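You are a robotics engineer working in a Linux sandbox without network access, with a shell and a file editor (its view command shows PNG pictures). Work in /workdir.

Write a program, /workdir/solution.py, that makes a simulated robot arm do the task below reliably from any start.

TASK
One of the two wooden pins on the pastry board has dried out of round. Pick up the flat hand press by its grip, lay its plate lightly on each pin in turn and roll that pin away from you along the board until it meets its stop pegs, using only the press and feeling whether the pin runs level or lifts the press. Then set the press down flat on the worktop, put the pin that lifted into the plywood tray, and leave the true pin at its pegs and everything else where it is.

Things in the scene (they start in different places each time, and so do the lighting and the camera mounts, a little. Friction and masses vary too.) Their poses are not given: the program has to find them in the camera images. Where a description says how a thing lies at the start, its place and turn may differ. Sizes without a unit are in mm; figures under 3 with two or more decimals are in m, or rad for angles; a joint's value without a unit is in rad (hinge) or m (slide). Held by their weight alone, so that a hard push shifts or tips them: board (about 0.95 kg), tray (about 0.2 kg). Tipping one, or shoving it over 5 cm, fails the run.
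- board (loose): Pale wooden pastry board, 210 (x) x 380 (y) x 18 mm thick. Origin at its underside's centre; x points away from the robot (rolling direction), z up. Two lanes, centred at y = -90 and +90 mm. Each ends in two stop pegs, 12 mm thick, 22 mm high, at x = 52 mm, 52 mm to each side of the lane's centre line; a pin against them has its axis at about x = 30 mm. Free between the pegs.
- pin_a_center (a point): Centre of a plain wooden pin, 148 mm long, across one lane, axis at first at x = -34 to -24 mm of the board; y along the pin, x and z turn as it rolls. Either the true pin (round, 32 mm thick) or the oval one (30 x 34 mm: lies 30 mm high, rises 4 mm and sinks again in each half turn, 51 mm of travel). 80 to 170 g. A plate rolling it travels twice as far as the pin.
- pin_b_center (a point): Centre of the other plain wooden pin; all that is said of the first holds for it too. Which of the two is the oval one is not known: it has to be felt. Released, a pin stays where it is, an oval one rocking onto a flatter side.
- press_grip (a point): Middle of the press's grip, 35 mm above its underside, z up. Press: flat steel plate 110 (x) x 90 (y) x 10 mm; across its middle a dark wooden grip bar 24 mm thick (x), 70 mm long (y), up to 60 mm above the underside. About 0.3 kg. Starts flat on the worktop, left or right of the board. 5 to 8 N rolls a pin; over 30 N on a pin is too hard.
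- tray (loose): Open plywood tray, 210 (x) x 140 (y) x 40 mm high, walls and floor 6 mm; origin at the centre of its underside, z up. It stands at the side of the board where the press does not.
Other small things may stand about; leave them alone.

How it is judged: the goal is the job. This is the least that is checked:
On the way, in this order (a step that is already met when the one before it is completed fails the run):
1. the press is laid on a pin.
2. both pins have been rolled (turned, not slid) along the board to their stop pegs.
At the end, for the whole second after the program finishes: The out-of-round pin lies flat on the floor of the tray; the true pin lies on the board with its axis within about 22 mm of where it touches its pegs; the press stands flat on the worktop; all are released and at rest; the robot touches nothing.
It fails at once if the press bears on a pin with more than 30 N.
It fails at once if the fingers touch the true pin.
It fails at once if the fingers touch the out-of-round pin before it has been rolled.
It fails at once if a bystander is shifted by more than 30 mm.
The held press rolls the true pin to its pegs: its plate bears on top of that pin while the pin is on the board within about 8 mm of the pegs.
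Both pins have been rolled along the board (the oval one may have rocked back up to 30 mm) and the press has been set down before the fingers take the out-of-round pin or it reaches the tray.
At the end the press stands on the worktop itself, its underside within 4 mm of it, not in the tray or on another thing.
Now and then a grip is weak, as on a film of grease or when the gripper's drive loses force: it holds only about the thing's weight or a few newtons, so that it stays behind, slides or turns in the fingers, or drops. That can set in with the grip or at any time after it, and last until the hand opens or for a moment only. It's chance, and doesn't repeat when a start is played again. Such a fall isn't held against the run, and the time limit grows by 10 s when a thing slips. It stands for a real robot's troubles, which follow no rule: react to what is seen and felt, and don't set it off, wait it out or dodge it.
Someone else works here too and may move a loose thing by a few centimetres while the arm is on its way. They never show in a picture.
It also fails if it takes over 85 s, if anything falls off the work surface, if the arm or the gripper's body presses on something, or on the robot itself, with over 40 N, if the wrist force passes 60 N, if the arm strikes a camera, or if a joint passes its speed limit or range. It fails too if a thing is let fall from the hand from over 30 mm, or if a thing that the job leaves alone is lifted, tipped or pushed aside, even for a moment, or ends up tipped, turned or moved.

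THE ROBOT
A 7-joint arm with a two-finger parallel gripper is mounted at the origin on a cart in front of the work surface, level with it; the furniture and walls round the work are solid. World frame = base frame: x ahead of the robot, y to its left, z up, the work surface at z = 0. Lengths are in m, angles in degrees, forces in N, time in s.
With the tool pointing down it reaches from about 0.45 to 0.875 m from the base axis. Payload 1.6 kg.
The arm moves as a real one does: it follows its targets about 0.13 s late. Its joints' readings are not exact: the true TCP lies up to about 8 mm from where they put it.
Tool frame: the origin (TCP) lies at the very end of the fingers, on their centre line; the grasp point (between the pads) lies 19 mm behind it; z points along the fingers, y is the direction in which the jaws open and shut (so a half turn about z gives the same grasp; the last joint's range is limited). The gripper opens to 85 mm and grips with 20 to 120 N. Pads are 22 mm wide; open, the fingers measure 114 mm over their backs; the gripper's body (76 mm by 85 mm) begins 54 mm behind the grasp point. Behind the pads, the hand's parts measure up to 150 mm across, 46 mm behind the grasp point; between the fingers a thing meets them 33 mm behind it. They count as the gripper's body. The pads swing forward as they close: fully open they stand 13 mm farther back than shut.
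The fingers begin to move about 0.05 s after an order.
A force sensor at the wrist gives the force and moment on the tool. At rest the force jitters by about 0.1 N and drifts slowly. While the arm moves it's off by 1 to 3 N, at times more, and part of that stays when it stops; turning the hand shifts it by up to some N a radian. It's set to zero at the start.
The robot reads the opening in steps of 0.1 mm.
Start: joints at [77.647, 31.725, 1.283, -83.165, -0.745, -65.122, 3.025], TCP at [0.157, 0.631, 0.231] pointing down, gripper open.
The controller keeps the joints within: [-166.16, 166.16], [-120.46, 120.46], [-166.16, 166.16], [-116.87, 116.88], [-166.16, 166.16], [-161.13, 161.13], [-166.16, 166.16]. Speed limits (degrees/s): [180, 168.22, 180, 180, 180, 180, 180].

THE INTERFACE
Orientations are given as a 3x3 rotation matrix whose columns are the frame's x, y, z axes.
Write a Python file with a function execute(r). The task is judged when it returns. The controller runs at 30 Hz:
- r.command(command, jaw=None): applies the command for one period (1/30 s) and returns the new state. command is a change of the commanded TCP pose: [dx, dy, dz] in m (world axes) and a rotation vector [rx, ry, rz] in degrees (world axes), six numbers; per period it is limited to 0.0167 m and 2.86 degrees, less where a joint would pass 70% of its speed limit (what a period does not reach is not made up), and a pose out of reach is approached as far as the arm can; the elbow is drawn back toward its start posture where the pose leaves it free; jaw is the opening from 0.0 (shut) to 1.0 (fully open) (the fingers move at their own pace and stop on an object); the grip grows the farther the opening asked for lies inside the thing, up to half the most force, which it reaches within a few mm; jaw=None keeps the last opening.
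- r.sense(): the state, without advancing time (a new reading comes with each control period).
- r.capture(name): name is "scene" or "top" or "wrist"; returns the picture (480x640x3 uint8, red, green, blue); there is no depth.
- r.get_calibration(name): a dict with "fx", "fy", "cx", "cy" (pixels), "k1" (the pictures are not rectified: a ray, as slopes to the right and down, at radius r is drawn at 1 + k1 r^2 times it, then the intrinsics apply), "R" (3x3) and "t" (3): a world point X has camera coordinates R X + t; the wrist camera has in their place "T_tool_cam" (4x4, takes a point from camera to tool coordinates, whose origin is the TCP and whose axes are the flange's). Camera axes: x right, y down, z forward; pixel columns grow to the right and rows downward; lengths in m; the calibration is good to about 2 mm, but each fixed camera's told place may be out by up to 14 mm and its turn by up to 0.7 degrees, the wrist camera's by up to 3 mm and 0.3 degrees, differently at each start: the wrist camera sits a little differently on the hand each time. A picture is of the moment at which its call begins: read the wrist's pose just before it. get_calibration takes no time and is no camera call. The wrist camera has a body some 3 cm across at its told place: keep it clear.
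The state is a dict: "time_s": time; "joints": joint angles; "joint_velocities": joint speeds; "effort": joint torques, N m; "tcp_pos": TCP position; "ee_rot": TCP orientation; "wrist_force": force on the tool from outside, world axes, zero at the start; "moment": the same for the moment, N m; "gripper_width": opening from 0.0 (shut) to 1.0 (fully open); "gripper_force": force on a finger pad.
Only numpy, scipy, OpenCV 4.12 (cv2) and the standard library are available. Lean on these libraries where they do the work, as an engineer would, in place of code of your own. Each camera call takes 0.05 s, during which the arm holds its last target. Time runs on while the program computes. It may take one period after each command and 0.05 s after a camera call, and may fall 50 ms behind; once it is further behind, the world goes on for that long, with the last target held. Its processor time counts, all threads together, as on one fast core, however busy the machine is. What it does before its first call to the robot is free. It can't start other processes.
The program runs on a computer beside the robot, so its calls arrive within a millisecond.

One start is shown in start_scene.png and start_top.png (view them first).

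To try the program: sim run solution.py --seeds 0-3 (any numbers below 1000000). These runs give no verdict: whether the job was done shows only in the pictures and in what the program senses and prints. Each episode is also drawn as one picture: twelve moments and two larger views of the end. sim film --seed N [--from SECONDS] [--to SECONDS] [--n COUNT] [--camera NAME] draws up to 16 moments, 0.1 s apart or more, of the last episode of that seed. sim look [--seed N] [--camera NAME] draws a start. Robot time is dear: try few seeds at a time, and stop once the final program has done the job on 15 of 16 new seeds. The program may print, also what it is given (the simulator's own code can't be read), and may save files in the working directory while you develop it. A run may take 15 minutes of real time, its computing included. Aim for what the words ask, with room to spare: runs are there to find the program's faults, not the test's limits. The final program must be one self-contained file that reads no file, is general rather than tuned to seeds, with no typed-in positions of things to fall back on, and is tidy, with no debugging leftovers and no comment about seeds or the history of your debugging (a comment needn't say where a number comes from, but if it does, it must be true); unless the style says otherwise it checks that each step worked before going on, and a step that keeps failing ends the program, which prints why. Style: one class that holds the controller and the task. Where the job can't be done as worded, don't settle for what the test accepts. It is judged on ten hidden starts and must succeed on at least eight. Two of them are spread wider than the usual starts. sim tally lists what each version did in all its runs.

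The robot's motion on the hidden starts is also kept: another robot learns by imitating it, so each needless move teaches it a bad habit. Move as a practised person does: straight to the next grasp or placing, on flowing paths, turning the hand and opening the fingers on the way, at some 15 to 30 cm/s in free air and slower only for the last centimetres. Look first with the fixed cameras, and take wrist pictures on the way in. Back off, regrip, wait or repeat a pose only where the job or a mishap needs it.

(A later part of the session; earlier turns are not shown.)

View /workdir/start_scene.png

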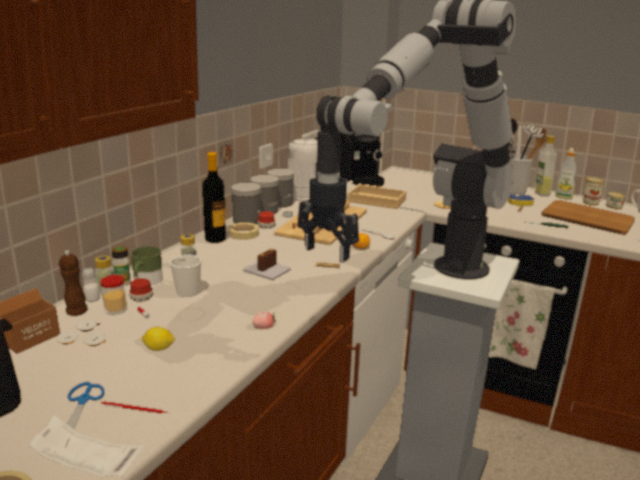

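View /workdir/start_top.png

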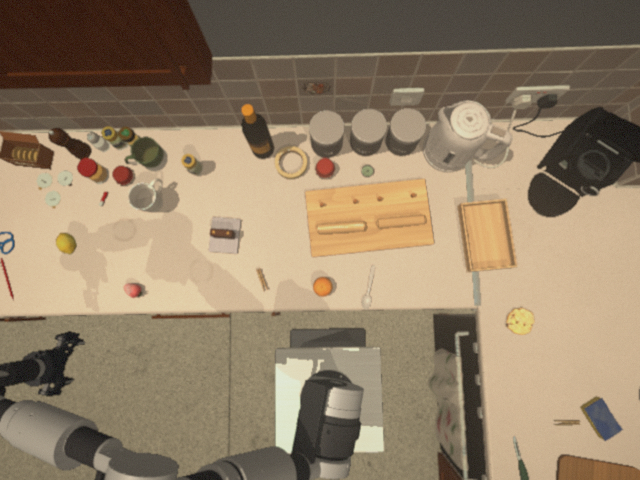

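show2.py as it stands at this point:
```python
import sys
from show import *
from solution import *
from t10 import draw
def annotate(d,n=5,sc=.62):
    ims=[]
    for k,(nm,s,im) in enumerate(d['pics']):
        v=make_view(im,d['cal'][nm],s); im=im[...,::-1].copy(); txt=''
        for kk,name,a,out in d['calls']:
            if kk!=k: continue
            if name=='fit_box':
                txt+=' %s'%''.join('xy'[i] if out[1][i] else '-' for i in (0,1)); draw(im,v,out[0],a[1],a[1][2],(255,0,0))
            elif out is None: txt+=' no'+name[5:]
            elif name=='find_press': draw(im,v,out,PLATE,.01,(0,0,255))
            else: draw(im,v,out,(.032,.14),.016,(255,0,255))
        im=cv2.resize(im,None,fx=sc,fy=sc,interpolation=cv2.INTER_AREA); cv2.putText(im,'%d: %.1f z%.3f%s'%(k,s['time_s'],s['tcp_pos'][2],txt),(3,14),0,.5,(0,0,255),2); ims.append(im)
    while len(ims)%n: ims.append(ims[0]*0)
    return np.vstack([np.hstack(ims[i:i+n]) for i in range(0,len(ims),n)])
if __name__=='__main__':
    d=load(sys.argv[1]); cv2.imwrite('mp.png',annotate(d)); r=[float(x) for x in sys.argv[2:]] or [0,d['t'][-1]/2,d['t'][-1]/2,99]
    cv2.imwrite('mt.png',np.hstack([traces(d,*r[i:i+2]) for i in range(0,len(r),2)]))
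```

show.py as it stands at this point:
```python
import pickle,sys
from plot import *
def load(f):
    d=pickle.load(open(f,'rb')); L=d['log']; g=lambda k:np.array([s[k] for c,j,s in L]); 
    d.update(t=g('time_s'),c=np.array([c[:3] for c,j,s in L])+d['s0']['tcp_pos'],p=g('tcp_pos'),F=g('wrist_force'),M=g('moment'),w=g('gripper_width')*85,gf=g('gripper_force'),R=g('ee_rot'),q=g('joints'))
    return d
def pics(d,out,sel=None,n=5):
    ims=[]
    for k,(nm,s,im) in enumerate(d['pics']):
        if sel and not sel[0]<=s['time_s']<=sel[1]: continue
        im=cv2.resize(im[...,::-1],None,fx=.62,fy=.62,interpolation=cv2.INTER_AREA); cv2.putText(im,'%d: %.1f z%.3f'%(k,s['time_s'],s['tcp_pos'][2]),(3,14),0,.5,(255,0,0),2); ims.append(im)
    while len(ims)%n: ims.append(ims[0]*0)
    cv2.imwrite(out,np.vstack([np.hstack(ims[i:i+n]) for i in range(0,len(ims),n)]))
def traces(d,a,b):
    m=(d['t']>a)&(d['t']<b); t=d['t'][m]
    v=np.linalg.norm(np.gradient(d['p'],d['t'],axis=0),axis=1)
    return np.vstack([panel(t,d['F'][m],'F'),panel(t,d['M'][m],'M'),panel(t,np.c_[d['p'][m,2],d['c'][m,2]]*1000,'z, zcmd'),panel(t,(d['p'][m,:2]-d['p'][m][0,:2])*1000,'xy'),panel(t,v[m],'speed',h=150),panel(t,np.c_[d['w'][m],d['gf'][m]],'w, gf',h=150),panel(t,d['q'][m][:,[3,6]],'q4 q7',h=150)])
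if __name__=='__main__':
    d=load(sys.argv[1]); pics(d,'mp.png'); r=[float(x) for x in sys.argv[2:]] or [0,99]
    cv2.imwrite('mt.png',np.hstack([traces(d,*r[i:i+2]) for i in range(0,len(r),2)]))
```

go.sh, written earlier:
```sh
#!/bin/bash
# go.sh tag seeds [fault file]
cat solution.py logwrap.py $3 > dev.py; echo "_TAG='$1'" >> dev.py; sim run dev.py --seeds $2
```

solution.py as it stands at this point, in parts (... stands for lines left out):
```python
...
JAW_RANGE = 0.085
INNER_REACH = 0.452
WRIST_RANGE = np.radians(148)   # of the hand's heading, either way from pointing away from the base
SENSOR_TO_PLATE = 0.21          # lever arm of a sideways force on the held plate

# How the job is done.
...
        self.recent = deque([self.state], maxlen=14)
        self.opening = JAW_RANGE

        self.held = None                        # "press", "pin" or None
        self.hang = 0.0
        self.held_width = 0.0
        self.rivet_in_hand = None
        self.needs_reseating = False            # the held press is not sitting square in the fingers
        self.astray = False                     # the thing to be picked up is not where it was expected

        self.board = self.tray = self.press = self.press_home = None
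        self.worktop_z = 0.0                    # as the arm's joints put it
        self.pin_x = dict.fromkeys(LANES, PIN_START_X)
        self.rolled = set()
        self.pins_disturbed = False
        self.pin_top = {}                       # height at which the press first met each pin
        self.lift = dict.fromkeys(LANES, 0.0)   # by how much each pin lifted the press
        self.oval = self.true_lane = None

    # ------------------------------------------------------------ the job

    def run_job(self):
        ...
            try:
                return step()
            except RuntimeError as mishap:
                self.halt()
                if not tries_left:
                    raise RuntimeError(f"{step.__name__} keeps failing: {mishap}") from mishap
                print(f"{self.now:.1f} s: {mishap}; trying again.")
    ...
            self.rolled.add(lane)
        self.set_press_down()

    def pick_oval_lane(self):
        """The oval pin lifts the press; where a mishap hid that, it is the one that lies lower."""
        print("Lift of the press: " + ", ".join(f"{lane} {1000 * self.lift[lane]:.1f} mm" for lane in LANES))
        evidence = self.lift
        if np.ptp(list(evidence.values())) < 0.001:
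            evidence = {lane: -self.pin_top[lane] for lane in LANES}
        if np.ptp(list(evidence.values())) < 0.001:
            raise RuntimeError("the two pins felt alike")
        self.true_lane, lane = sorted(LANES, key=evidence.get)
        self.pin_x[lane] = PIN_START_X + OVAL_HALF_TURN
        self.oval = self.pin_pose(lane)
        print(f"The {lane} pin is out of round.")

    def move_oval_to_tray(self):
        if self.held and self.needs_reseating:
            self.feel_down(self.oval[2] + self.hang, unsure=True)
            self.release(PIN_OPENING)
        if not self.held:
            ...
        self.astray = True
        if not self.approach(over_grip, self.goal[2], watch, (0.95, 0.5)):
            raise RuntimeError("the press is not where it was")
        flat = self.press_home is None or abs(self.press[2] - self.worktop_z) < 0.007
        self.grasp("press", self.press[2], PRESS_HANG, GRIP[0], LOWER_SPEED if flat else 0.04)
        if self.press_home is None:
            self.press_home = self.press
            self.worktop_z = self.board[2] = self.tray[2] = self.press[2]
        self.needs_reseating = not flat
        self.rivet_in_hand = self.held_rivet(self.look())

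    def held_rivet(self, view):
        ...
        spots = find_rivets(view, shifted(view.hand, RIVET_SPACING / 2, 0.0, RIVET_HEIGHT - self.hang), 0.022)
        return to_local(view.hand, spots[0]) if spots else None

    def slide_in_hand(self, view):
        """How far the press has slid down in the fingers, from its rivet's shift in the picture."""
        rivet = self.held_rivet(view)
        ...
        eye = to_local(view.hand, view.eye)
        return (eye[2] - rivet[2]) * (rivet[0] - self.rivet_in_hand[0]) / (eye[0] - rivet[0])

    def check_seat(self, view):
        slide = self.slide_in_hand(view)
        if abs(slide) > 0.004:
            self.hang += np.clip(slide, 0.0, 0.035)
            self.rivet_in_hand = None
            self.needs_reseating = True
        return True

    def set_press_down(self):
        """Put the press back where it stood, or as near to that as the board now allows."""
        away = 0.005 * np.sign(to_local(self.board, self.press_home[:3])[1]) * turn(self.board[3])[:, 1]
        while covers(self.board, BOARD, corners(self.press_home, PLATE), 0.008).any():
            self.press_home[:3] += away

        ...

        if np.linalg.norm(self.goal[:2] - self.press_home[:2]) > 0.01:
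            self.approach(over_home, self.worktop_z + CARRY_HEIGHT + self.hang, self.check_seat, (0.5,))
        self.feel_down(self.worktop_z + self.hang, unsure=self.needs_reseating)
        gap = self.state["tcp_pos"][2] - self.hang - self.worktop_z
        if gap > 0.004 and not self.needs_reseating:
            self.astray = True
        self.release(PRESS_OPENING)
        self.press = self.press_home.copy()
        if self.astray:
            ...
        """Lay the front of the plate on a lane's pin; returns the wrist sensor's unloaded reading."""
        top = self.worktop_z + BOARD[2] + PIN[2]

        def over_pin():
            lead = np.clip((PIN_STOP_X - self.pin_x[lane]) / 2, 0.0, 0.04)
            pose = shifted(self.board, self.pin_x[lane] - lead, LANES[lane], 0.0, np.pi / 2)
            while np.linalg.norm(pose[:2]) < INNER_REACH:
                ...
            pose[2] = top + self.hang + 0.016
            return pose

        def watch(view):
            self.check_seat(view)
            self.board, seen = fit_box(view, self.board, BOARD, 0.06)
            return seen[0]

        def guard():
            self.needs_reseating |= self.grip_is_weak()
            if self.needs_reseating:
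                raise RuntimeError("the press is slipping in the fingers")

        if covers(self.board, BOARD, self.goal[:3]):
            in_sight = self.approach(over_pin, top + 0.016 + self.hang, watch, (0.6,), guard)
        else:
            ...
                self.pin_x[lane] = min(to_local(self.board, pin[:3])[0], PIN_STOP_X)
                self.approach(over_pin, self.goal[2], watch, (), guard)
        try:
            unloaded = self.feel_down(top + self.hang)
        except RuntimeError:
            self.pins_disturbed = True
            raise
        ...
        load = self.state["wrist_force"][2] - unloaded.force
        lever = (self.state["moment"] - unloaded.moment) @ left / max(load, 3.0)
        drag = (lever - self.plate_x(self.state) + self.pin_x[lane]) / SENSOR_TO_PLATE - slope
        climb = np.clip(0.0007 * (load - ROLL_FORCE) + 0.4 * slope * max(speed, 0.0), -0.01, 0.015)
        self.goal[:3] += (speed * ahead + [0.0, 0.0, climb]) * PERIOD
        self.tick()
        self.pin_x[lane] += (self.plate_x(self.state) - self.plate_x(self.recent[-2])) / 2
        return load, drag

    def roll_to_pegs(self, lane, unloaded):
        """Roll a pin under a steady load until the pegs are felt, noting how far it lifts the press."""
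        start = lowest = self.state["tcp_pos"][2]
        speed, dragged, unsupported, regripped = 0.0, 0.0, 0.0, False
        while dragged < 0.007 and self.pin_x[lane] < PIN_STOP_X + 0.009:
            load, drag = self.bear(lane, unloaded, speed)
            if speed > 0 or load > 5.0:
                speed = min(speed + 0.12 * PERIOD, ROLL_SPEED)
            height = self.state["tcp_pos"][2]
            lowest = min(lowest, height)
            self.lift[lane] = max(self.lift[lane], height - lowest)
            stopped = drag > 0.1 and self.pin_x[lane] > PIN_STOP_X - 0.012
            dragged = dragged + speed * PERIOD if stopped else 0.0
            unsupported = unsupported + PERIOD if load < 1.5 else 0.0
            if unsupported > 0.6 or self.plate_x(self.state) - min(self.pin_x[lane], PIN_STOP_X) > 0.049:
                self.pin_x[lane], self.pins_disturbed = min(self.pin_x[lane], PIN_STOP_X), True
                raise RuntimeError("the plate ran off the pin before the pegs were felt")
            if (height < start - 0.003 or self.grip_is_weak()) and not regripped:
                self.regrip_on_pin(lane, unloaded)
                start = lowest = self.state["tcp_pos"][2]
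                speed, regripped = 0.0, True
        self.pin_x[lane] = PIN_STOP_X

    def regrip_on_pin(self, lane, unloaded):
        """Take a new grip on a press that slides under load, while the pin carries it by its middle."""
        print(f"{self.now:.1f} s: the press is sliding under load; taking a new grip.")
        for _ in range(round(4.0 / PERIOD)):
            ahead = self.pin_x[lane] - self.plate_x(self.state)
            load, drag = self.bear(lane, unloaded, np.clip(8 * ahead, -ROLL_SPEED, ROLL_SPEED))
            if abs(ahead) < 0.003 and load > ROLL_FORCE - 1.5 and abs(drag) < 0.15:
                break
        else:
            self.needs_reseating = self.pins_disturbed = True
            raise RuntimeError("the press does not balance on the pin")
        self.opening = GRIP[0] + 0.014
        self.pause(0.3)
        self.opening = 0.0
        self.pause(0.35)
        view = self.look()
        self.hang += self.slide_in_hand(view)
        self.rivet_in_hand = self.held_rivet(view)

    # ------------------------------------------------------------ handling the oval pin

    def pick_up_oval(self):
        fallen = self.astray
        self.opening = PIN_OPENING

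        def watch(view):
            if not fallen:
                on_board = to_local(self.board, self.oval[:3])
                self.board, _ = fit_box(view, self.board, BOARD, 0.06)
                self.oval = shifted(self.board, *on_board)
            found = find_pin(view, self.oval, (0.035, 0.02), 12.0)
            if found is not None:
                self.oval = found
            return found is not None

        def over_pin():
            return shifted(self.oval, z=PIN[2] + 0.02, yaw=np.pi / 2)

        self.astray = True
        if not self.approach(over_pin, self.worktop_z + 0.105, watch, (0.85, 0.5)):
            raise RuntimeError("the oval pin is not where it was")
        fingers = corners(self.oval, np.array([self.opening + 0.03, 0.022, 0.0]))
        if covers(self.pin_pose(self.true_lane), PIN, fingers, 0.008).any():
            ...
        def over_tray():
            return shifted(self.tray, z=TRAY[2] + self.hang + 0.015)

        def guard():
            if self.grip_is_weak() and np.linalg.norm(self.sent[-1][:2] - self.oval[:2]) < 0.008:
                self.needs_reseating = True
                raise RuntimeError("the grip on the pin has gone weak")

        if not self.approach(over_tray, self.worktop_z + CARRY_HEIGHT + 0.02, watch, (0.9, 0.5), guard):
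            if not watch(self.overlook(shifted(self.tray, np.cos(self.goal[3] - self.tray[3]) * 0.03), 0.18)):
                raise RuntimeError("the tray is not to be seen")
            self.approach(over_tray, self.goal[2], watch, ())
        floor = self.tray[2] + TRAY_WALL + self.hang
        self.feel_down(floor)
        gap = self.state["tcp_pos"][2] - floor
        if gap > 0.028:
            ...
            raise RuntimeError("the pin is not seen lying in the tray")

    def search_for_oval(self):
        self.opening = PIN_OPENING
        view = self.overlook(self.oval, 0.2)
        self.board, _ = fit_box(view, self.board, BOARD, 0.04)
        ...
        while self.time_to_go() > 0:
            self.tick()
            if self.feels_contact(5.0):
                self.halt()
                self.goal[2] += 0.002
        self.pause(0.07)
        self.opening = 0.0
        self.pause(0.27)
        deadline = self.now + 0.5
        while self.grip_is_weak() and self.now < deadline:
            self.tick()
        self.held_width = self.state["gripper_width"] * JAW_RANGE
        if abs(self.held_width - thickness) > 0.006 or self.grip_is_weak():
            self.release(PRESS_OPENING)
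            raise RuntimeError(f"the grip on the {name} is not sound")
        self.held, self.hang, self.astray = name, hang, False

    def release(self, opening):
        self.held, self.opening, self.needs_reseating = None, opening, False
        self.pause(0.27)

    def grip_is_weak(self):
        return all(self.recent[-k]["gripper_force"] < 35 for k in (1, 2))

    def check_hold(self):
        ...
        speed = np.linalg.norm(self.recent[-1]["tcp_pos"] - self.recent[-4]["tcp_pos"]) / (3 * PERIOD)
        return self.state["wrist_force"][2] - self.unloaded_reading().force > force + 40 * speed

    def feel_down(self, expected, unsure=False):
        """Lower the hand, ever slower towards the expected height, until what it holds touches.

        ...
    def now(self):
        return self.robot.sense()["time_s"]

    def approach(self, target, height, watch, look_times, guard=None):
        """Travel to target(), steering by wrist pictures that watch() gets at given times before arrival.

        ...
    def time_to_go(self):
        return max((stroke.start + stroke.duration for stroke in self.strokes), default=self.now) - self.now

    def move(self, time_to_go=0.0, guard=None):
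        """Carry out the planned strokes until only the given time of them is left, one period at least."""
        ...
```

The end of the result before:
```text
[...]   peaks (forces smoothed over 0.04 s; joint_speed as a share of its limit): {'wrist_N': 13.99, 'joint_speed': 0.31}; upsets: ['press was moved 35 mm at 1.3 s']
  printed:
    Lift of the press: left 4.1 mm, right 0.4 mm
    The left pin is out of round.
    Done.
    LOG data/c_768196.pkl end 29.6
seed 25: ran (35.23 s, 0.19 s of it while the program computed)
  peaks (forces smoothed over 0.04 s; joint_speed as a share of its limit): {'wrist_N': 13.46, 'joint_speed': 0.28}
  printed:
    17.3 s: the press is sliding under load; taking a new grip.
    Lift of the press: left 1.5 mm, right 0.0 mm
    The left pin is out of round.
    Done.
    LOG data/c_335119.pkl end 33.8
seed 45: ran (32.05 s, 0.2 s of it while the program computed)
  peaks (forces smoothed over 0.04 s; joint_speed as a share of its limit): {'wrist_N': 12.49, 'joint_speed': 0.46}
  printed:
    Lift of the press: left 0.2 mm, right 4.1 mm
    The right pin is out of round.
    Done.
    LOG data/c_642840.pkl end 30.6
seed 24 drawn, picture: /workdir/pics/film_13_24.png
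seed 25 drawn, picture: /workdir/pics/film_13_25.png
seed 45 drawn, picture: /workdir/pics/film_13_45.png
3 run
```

```bash
cd /workdir; python3 show2.py data/c_768196.pkl; cp mp.png mp1.png; cp mt.png mt1.png; python3 show2.py data/c_335119.pkl 6 14 14 24
```

View /workdir/mp1.png

View /workdir/mt1.png

View /workdir/mp.png

View /workdir/mt.png

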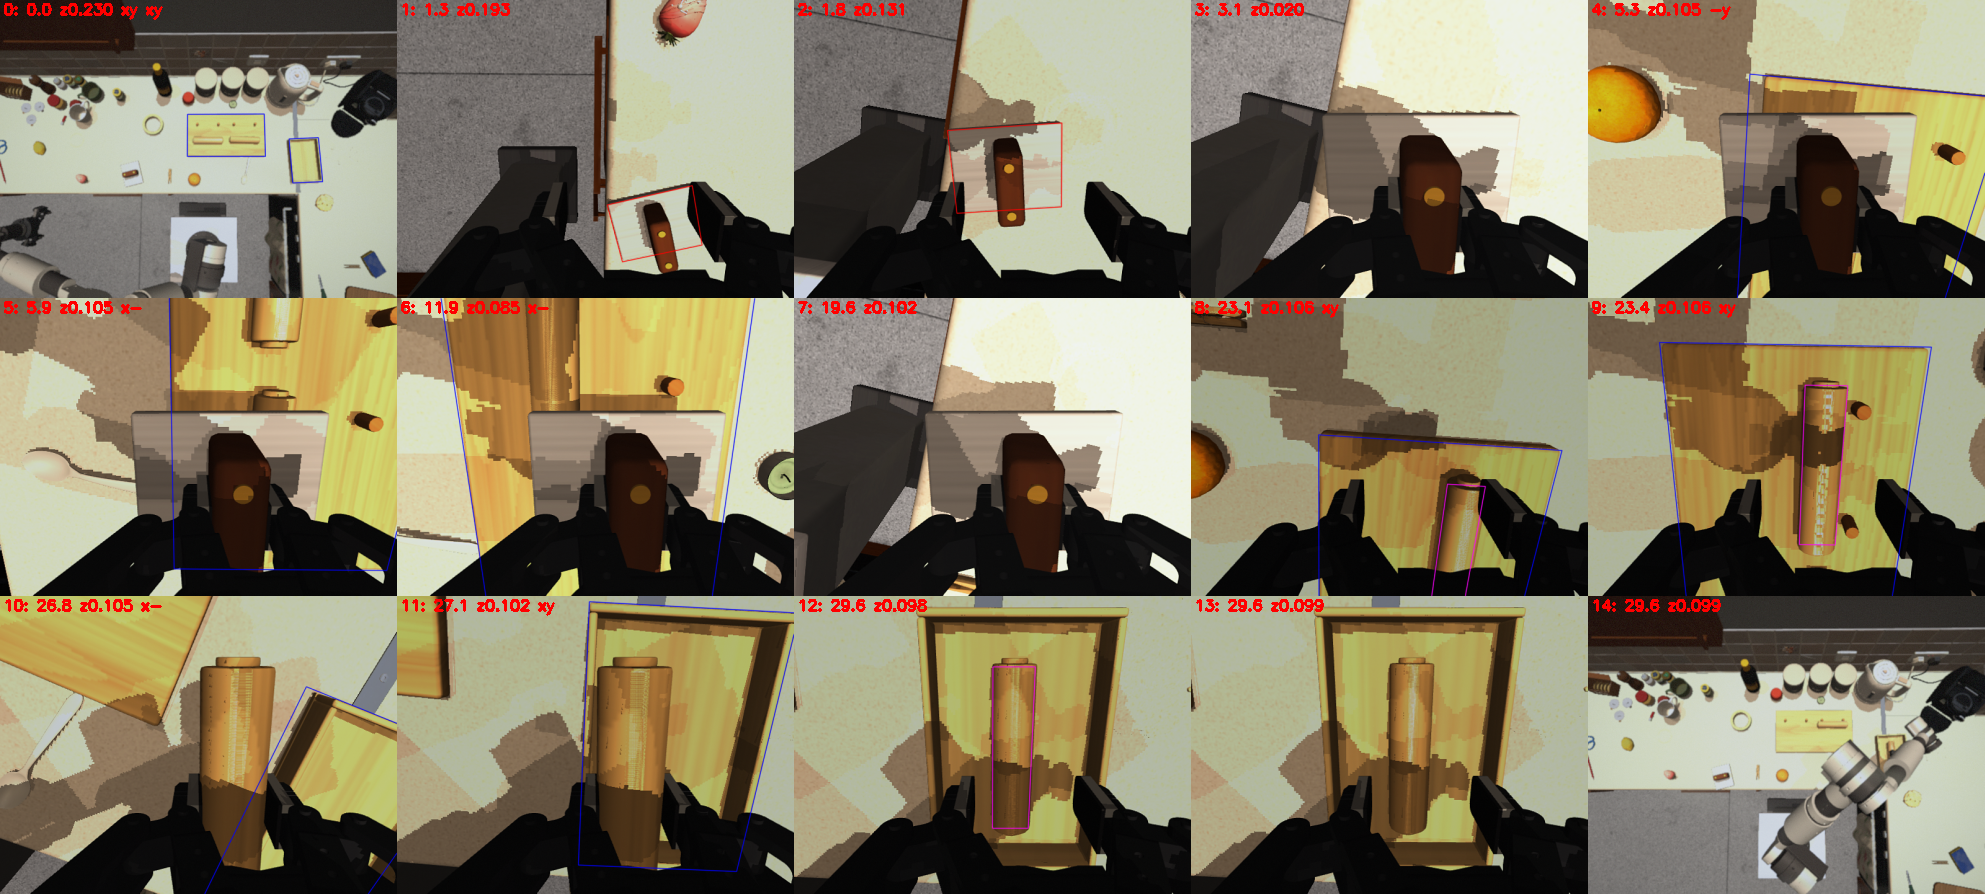

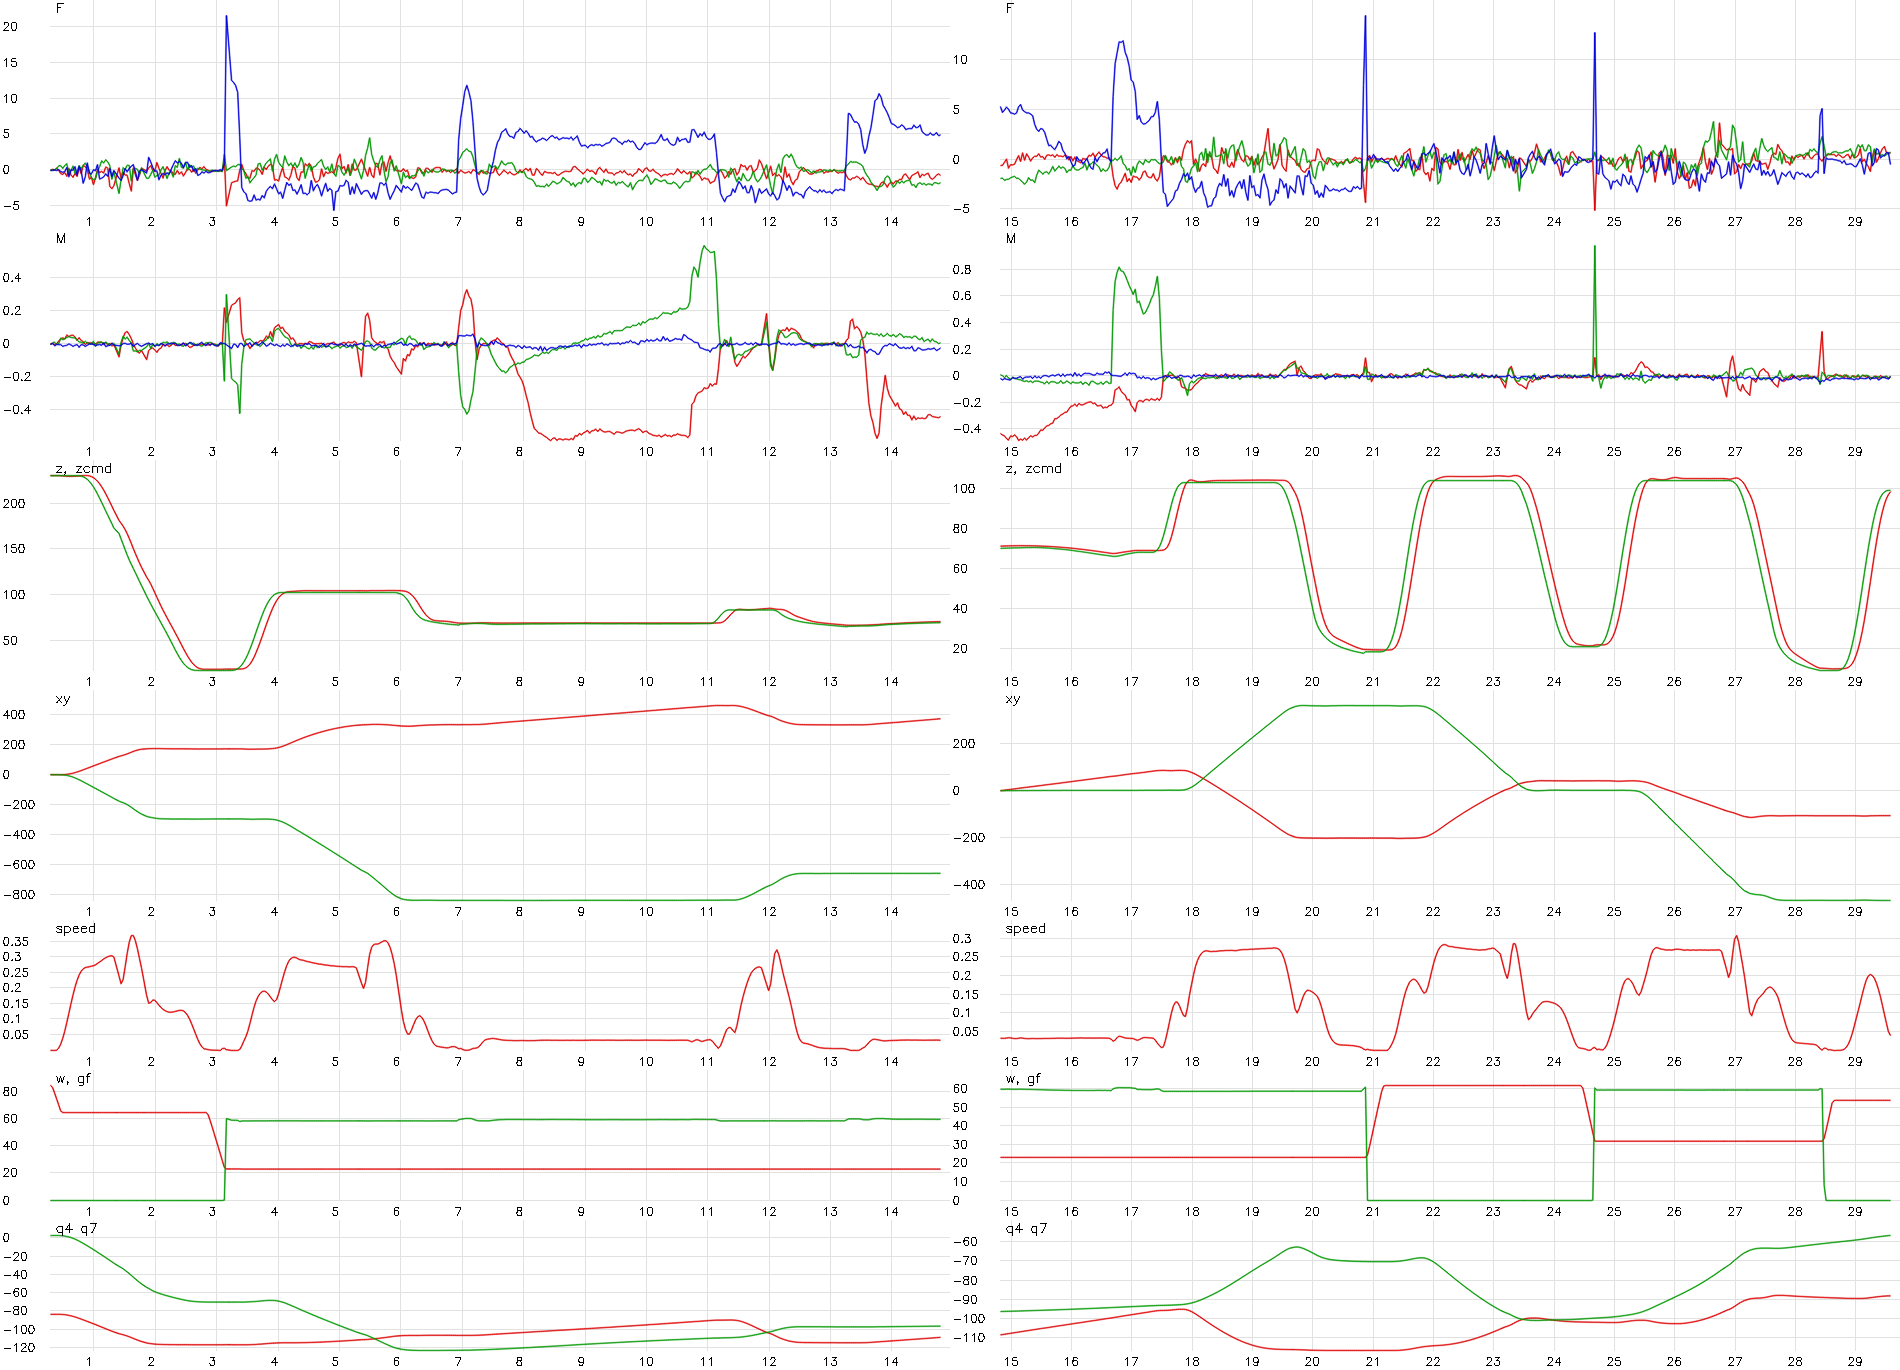

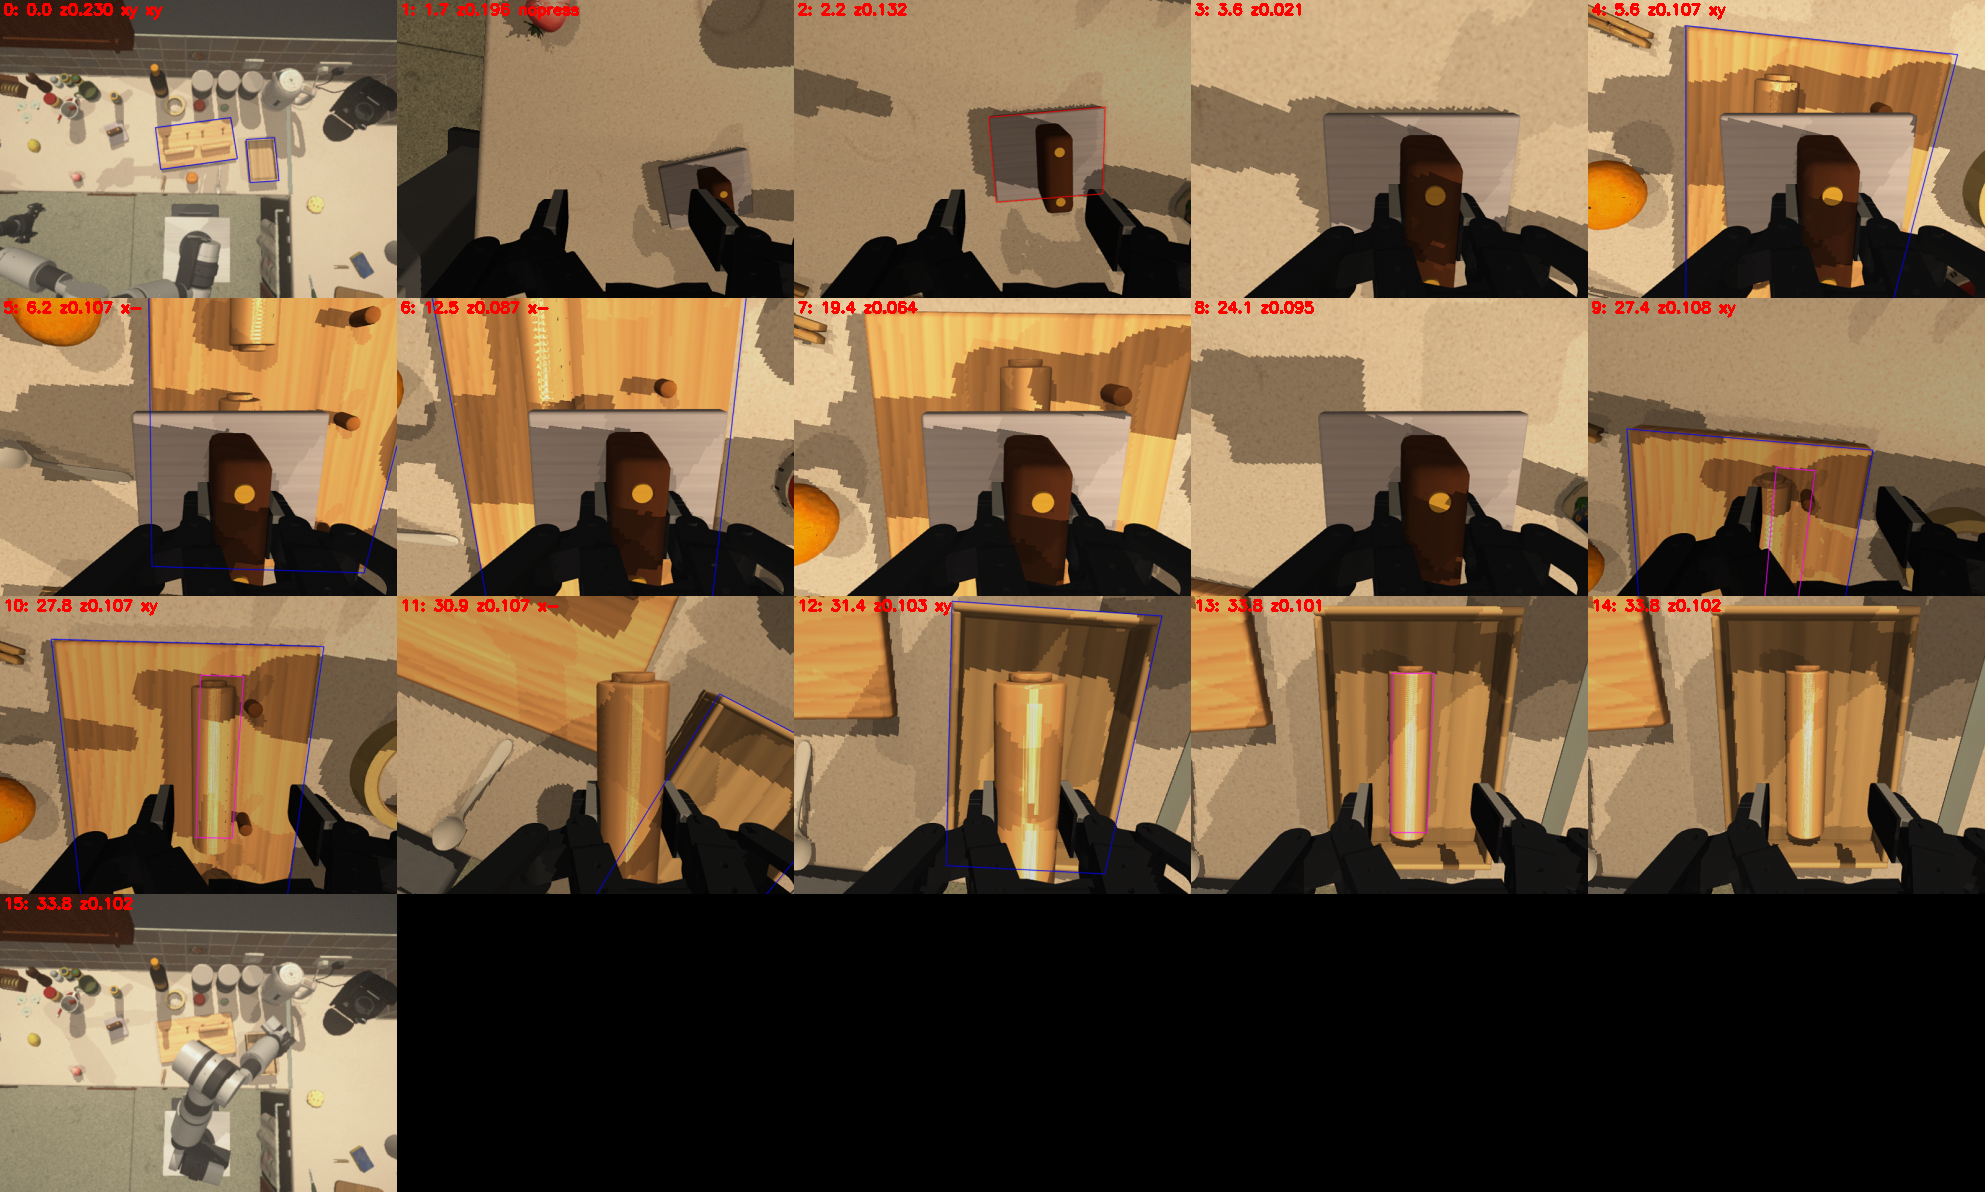

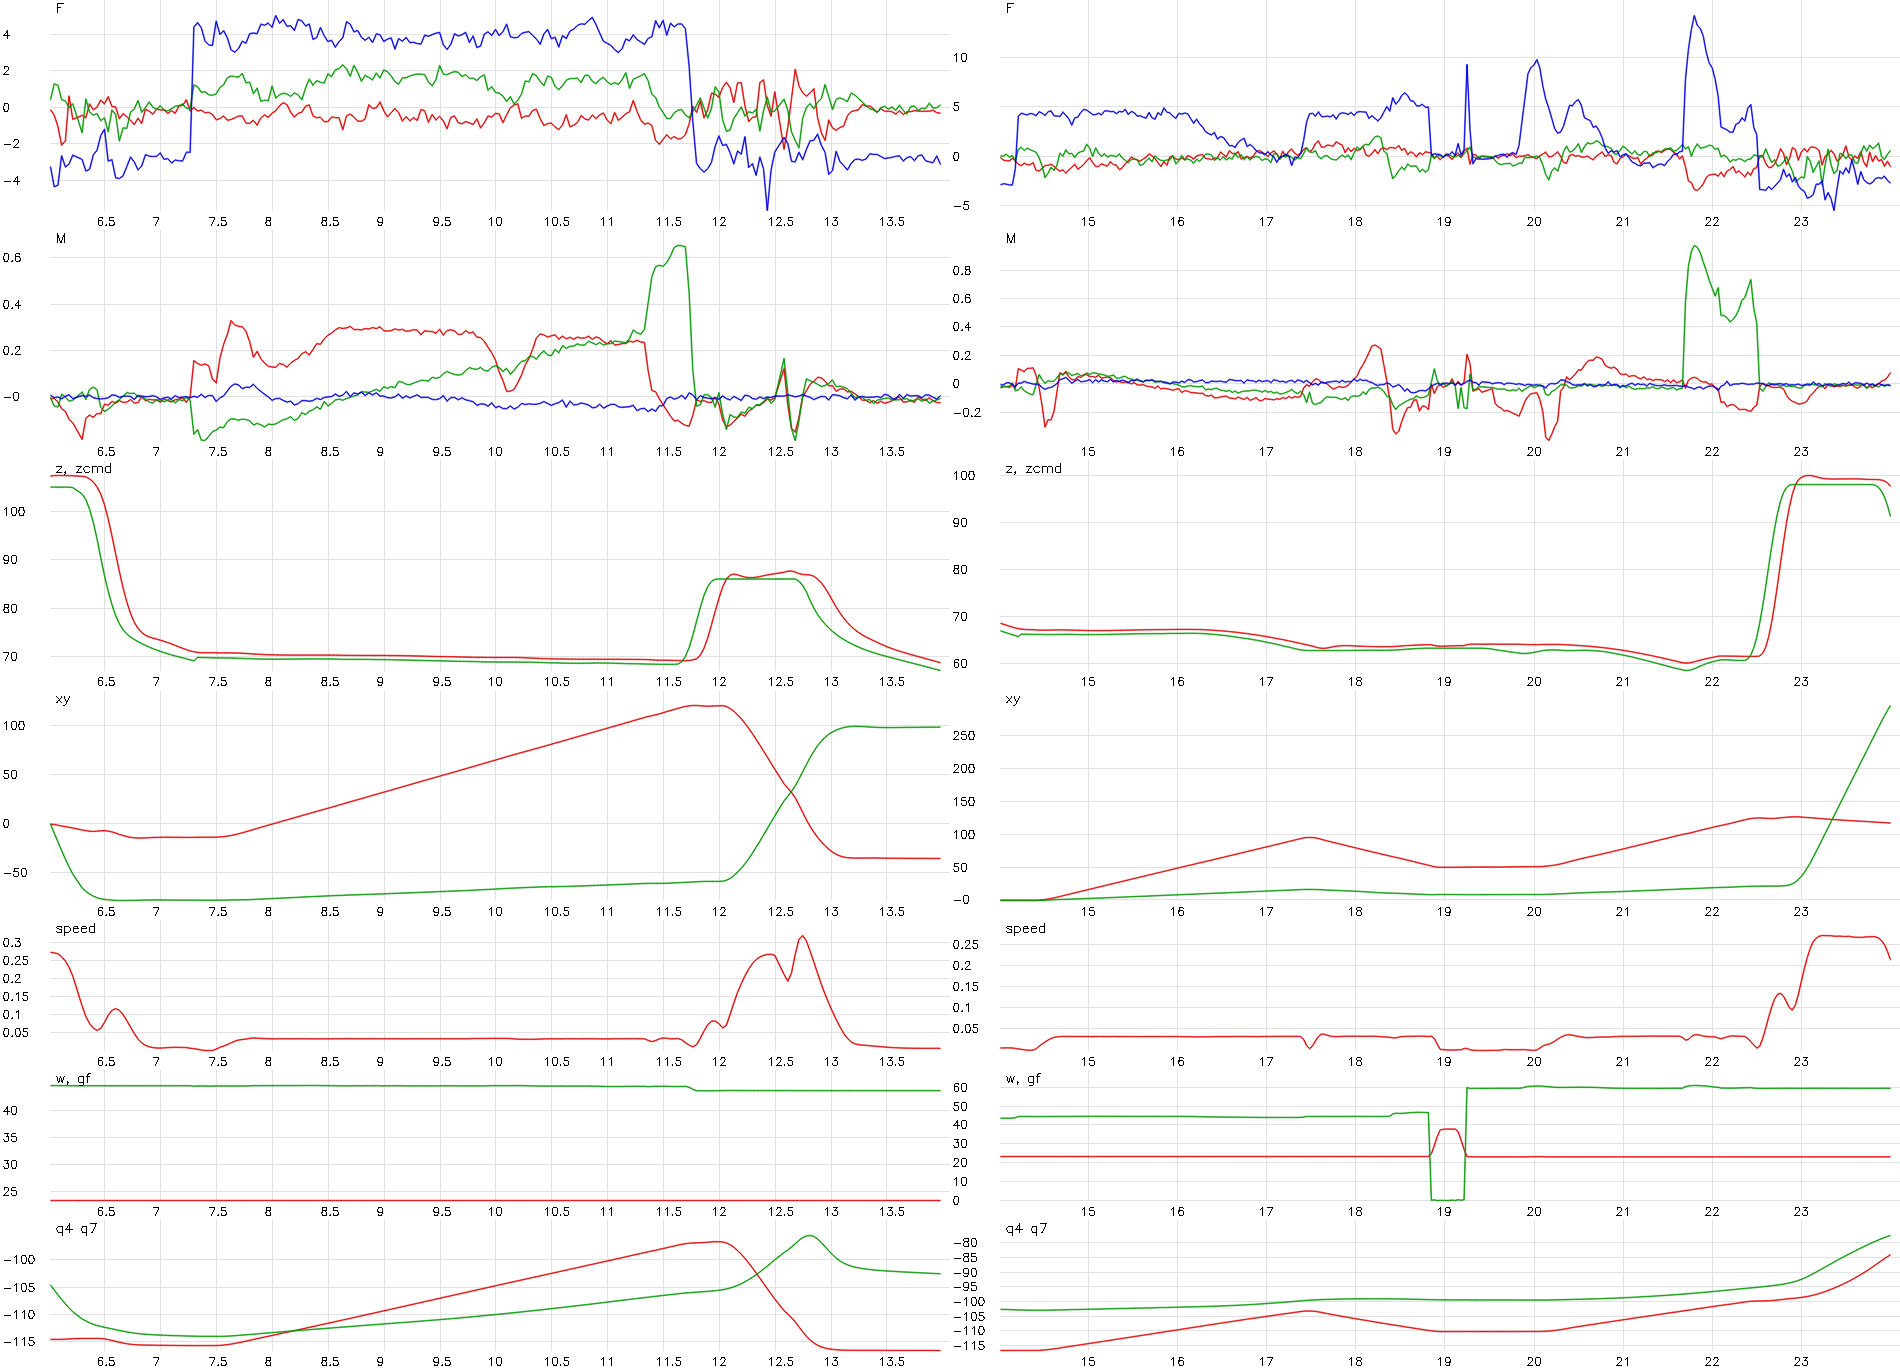

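```bash
cd /workdir; python3 - <<'E'
from show import *
import glob
for f in sorted(glob.glob('data/[bc]_*')):
    d=load(f); g=d['gf']; on=np.flatnonzero(np.diff((g>3)*1)==1)
    print(f,[(round(d['t'][i],1),np.round(g[i+1:i+30:4]).astype(int).tolist()) for i in on])
s=open('solution.py').read()
def rep(a,b,n=1):
    global s
    assert s.count(a)==n,(a,s.count(a)); s=s.replace(a,b)
def between(a,b,new):
    global s
    i=s.index(a); j=s.index(b,i); s=s[:i]+new+s[j:]
rep("SENSOR_TO_PLATE =","SOUND_GRIP = 50.0               # N on a pad; a full grip reads about 60\nSENSOR_TO_PLATE =")
between("        self.held = None   ","    # ------------------------------------------------------------ the job",'''        self.held = None                        # "press", "pin" or None
        self.hang = 0.0                         # of the held thing's underside below the TCP
        self.held_width = self.grasp_time = 0.0
        self.rivet_in_hand = None
        self.has_slid = False                   # the held press has moved in the fingers
        self.needs_reseating = False            # the held thing is to be put down and taken anew
        self.astray = False                     # the thing to be picked up has to be searched for

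        self.board = self.tray = self.press = self.press_home = None
        self.worktop_z = 0.0                    # as the arm's joints put it
        self.pin_x = dict.fromkeys(LANES, PIN_START_X)
        self.rolled = set()
        self.pins_disturbed = False
        self.lifting = dict.fromkeys(LANES, 0.0)    # above zero for a pin that lifts the press
        self.oval = self.true_lane = None

''')
between("    def pick_oval_lane(","    def move_oval_to_tray",'''    def pick_oval_lane(self):
        self.true_lane, lane = sorted(LANES, key=self.lifting.get)
        if self.lifting[lane] - self.lifting[self.true_lane] < 0.0007:
            raise RuntimeError("the two pins felt alike")
        self.pin_x[lane] = PIN_START_X + OVAL_HALF_TURN
        self.oval = self.pin_pose(lane)
        print(f"The {lane} pin is out of round.")

''')
rep("self.feel_down(self.oval[2] + self.hang, unsure=True)","self.feel_down(self.oval[2] + self.hang, 0.012)")
between("    def slide_in_hand(","    def set_press_down(",'''    def check_seat(self, view):
        """Learn from the rivet's shift in a picture how far the press has slid in the fingers."""
        rivet = self.held_rivet(view)
        if rivet is not None and self.rivet_in_hand is not None:
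            eye = to_local(view.hand, view.eye)
            slide = (eye[2] - rivet[2]) * (rivet[0] - self.rivet_in_hand[0]) / (eye[0] - self.rivet_in_hand[0])
            if abs(slide) > 0.0015:
                self.hang = np.clip(self.hang + slide, PLATE[2] - 0.002, GRIP[2])
                self.has_slid = True
        return True

''')
rep('''        self.feel_down(self.worktop_z + self.hang, unsure=self.needs_reseating)
''','''        elif self.rivet_in_hand is not None:
            self.check_seat(self.look())
        aslant = self.needs_reseating and self.press is not self.press_home
        self.feel_down(self.worktop_z + self.hang, 0.025 if aslant else 0.004 * self.has_slid)
''')
rep('''        if gap > 0.004 and not self.needs_reseating:
            self.astray = True
''','''        self.astray = gap > 0.005 and len(self.rolled) == len(LANES)
''')
rep("        elif self.rivet_in_hand is not None:\n","        else:\n")
rep('''        aslant = self.needs_reseating and self.press is not self.press_home
        self.feel_down(self.worktop_z + self.hang, 0.025 if aslant else''','''        self.feel_down(self.worktop_z + self.hang, 0.025 if self.aslant else''')
rep("        self.has_slid = False   ","        self.aslant = False                     # the held press was not lying flat when it was taken\n        self.has_slid = False   ")
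between("        flat = self.press_home is None","        self.rivet_in_hand = self.held_rivet(self.look())",'''        self.aslant = self.press_home is not None and abs(self.press[2] - self.worktop_z) > 0.007
        self.grasp("press", self.press[2], PRESS_HANG, GRIP[0], 0.03 if self.aslant else LOWER_SPEED)
        self.needs_reseating, self.has_slid = self.aslant, False
        if self.press_home is None:
            self.press_home = self.press.copy()
            self.worktop_z = self.board[2] = self.tray[2] = self.press[2]
''')
rep('''        def guard():
            self.needs_reseating |= self.grip_is_weak()
            if self.needs_reseating:
                raise RuntimeError("the press is slipping in the fingers")

''','')
rep('''        def guard():
            if self.grip_is_weak() and np.linalg.norm(self.sent[-1][:2] - self.oval[:2]) < 0.008:
                self.needs_reseating = True
                raise RuntimeError("the grip on the pin has gone weak")

''','')
s=s.replace(", guard=None","").replace(", guard)",")")
rep('''            if guard:
                guard()
''','''            if self.held and self.now < self.grasp_time + 0.65 and self.grip_is_weak() and not self.needs_reseating:
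                self.needs_reseating = True
                raise RuntimeError(f"the grip on the {self.held} went weak as it was lifted")
''')
between("        try:\n            unloaded = self.feel_down(top","    def bear(",'''        try:
            return self.feel_down(top + self.hang + 0.003 * self.has_slid)
        except RuntimeError:
            self.pins_disturbed = True
            raise

''')
rep('''        climb = np.clip(0.0007 * (load - ROLL_FORCE) + 0.4 * slope * max(speed, 0.0), -0.01, 0.015)
''','''        gain = 0.0003 + 0.0003 * abs(speed) / ROLL_SPEED
        climb = np.clip(gain * (load - ROLL_FORCE) + 0.5 * slope * max(speed, 0.0), -0.01, 0.015)
''')
between("    def roll_to_pegs(","    # ------------------------------------------------------------ handling the oval pin",'''    def roll_to_pegs(self, lane, unloaded):
        """Roll a pin to its pegs, taking a new grip on the way if the press slides in the fingers."""
        for _ in range(TRIES):
            if self.roll_while_grip_holds(lane, unloaded):
                self.pin_x[lane] = PIN_STOP_X
                return
            self.regrip_on_pin(lane, unloaded)
        self.needs_reseating = True
        raise RuntimeError("the press keeps sliding in the fingers")

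    def roll_while_grip_holds(self, lane, unloaded):
        """Roll under a steady load until the pegs are felt, and note how the press rose and sank.

        Returns False, noting nothing, once the hand's height no longer tells the plate's.
        """
        heights, start_x = [self.state["tcp_pos"][2]], self.plate_x(self.state)
        speed = settled = dragged = overhang = 0.0
        while dragged < 0.007 and self.pin_x[lane] < PIN_STOP_X + 0.009 and overhang < 0.049:
            if self.has_slid or self.grip_is_weak() or heights[-1] < heights[0] - 0.002:
                return False
            load, drag = self.bear(lane, unloaded, speed)
            heights.append(self.state["tcp_pos"][2])
            settled += PERIOD * (4.0 < load < 11.0)
            if settled > 0.12:
                speed = min(speed + 0.12 * PERIOD, ROLL_SPEED)
            stopped = drag > 0.1 and self.pin_x[lane] > PIN_STOP_X - 0.012
            dragged = dragged + speed * PERIOD if stopped else 0.0
            overhang = self.plate_x(self.state) - min(self.pin_x[lane], PIN_STOP_X)

        lift, travel = np.ptp(heights), self.plate_x(self.state) - start_x
        self.lifting[lane] += lift - 0.025 * min(travel, 2 * OVAL_HALF_TURN)
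        print(f"The {lane} pin lifted the press by {1000 * lift:.1f} mm over {1000 * travel:.0f} mm.")
        if not dragged and self.pin_x[lane] < PIN_STOP_X + 0.006:
            self.pin_x[lane], self.pins_disturbed = min(self.pin_x[lane], PIN_STOP_X), True
            raise RuntimeError("the plate came to its end before the pin met its pegs")
        return True

    def regrip_on_pin(self, lane, unloaded):
        """Roll the pin under the middle of the plate, and take a new grip while it carries the press."""
        print(f"{self.now:.1f} s: the press slides in the fingers; taking a new grip.")
        lowest = self.state["tcp_pos"][2] - self.hang + PLATE[2] - 0.008
        deadline, speed = self.now + 5.0, 0.0
        while True:
            ahead = self.pin_x[lane] - self.plate_x(self.state)
            load, drag = self.bear(lane, unloaded, speed)
            speed += np.clip(np.clip(8 * ahead, -ROLL_SPEED, ROLL_SPEED) - speed, -0.005, 0.005)
            if abs(ahead) < 0.003 and load > 2.0 and abs(drag) < 0.15:
                break
            if self.now > deadline or self.state["tcp_pos"][2] < lowest:
                self.needs_reseating = self.pins_disturbed = True
                raise RuntimeError("the press does not balance on the pin")
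        self.check_seat(self.look())
        self.opening = GRIP[0] + 0.012
        self.stroke([0.0, 0.0, PRESS_HANG - self.hang + 0.001, 0.0], 0.05, 0.1, at_least=0.2)
        self.move()
        self.pause(0.1)
        for self.opening in np.linspace(self.opening, GRIP[0] - 0.01, 10):
            self.tick()
        self.opening, self.hang = 0.0, PRESS_HANG
        self.pause(0.1)
        self.check_seat(self.look())
        self.has_slid = False

''')
between("        def watch(view):\n            if not fallen:","        def over_pin():\n            return shifted(self.oval",'''        on_board = to_local(self.board, self.oval[:3])

        def watch(view):
            if not fallen:
                self.board, _ = fit_box(view, self.board, BOARD, 0.06)
                self.oval = shifted(self.board, *on_board)
            found = find_pin(view, self.oval, (0.035, 0.02), 20.0)
            if found is not None:
                self.oval = found
            return found is not None

''')
rep("        self.opening = PIN_OPENING\n\n        on_board","        self.opening = PIN_OPENING\n        on_board")
rep("watch, (0.85, 0.5)):","watch, (0.5,)):")
rep("self.feel_down(floor)","self.feel_down(floor, 0.007)")
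between("        self.pause(0.07)\n","    def release(",'''        self.pause(0.07)
        for _ in range(2):
            self.opening = 0.0
            deadline = self.now + 0.6
            while self.state["gripper_force"] < SOUND_GRIP and self.now < deadline:
                self.tick()
            self.pause(0.07)
            self.held_width = self.state["gripper_width"] * JAW_RANGE
            if abs(self.held_width - thickness) < 0.006 and not self.grip_is_weak():
                self.held, self.hang, self.grasp_time, self.astray = name, hang, self.now, False
                return
            self.release(thickness + 0.025)
        raise RuntimeError(f"the grip on the {name} is not sound")

''')
rep('["gripper_force"] < 35 for','["gripper_force"] < SOUND_GRIP for')
between("    def feel_down(","        self.halt()\n        self.goal[2] = max(",'''    def feel_down(self, expected, doubt=0.0):
        """Lower the hand, slowing to a creep within doubt of the expected height, until its load touches.

        Returns the wrist sensor's reading from before the touch.
        """
        speed, creep = 0.0, min(TOUCH_SPEED + doubt, 0.016)
        while not self.feels_contact(1.5):
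            gap = max(self.goal[2] - expected - doubt, 0.0)
            speed = min(speed + 0.4 * PERIOD, creep + 1.5 * gap + 180 * gap ** 2, LOWER_SPEED)
            self.goal[2] -= speed * PERIOD
            if self.goal[2] < expected - doubt - 0.012:
                raise RuntimeError(f"the {self.held} met nothing where it should have")
            self.tick()
''')
open('solution.py','w').write(s)
E
cat > fault1.py <<'E'

# each start gets its own injected fault, keyed by the top camera's calibration
_st = {}
def _fault(s, jaw):
    st = s.r.sense(); t = st['time_s']; w = st['gripper_width'] * 85; p = st['tcp_pos']
    what = 'press' if st['gripper_force'] > 50 and w < 26 else 'pin' if st['gripper_force'] > 50 else None
    if what and what not in _st: _st[what] = (t, p.copy())
    if what and what + 'x' not in _st and _TRIG[what](t - _st[what][0], p, _st[what][1], st):
        _st[what + 'x'] = t; _st['until'] = t + 0.2; _st['jaw'] = (w + 3) / 85; print('INJECT drop', what, round(t, 2), p)
    return _st['jaw'] if t < _st.get('until', 0) else jaw
E
cp fault1.py fA.py; cat >> fA.py <<'E'
# press falls on the way over the near pin; pin falls halfway to the tray
_TRIG = dict(press=lambda dt, p, p0, st: np.linalg.norm(p[:2]-p0[:2]) > 0.26, pin=lambda dt, p, p0, st: np.linalg.norm(p[:2]-p0[:2]) > 0.13)
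E
./go.sh d 3,4 fA.py
```

```text
data/b_022364.pkl [(np.float64(5.9), [60, 60, 20, 14, 16, 0, 0, 0]), (np.float64(10.2), [61, 59, 59, 59, 59, 59, 59, 59]), (np.float64(33.1), [60, 59, 59, 59, 59, 59, 59, 59])]
data/b_628476.pkl [(np.float64(3.5), [59, 59, 59, 59, 59, 59, 59, 59]), (np.float64(26.8), [60, 59, 60, 60, 60, 60, 60, 60])]
data/b_873747.pkl [(np.float64(3.4), [62, 61, 59, 59, 59, 59, 59, 59]), (np.float64(25.9), [58, 58, 59, 59, 59, 59, 59, 59])]
data/c_335119.pkl [(np.float64(3.5), [60, 60, 59, 45, 45, 45, 45, 45]), (np.float64(19.2), [60, 60, 60, 60, 60, 61, 61, 60]), (np.float64(29.0), [59, 59, 59, 59, 59, 59, 59, 59])]
data/c_642840.pkl [(np.float64(5.7), [59, 59, 59, 59, 59, 59, 59, 59]), (np.float64(25.6), [60, 59, 59, 59, 59, 59, 59, 59])]
data/c_768196.pkl [(np.float64(3.1), [61, 59, 59, 59, 59, 59, 59, 59]), (np.float64(24.6), [61, 60, 60, 60, 60, 60, 60, 60])]
seed 3: stopped at 10.36 s: the force at the wrist passed 60 N (10.36 s, 0.23 s of it while the program computed)
  peaks (forces smoothed over 0.04 s; joint_speed as a share of its limit): {'wrist_N': 70.49, 'joint_speed': 0.69}; upsets: ['press was moved 25 mm at 3.6 s']
  printed:
    INJECT drop press 7.58 [ 0.4674 -0.0102  0.1098]
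    7.9 s: the press slipped out of the fingers; trying again.
seed 4: ran (28.78 s, 0.2 s of it while the program computed)
  peaks (forces smoothed over 0.04 s; joint_speed as a share of its limit): {'wrist_N': 25.2, 'joint_speed': 0.68}
  printed:
    INJECT drop press 5.37 [0.4729 0.1181 0.1038]
    5.8 s: the press slipped out of the fingers; trying again.
    11.2 s: the grip on the press is not sound; trying again.
    16.6 s: the grip on the press is not sound; trying again.
    22.0 s: the grip on the press is not sound; trying again.
    Giving up: test_pins keeps failing: the grip on the press is not sound.
    LOG data/d_220031.pkl end 27.4
seed 3 drawn, picture: /workdir/pics/film_15_3.png
seed 4 drawn, picture: /workdir/pics/film_15_4.png
2 run
```

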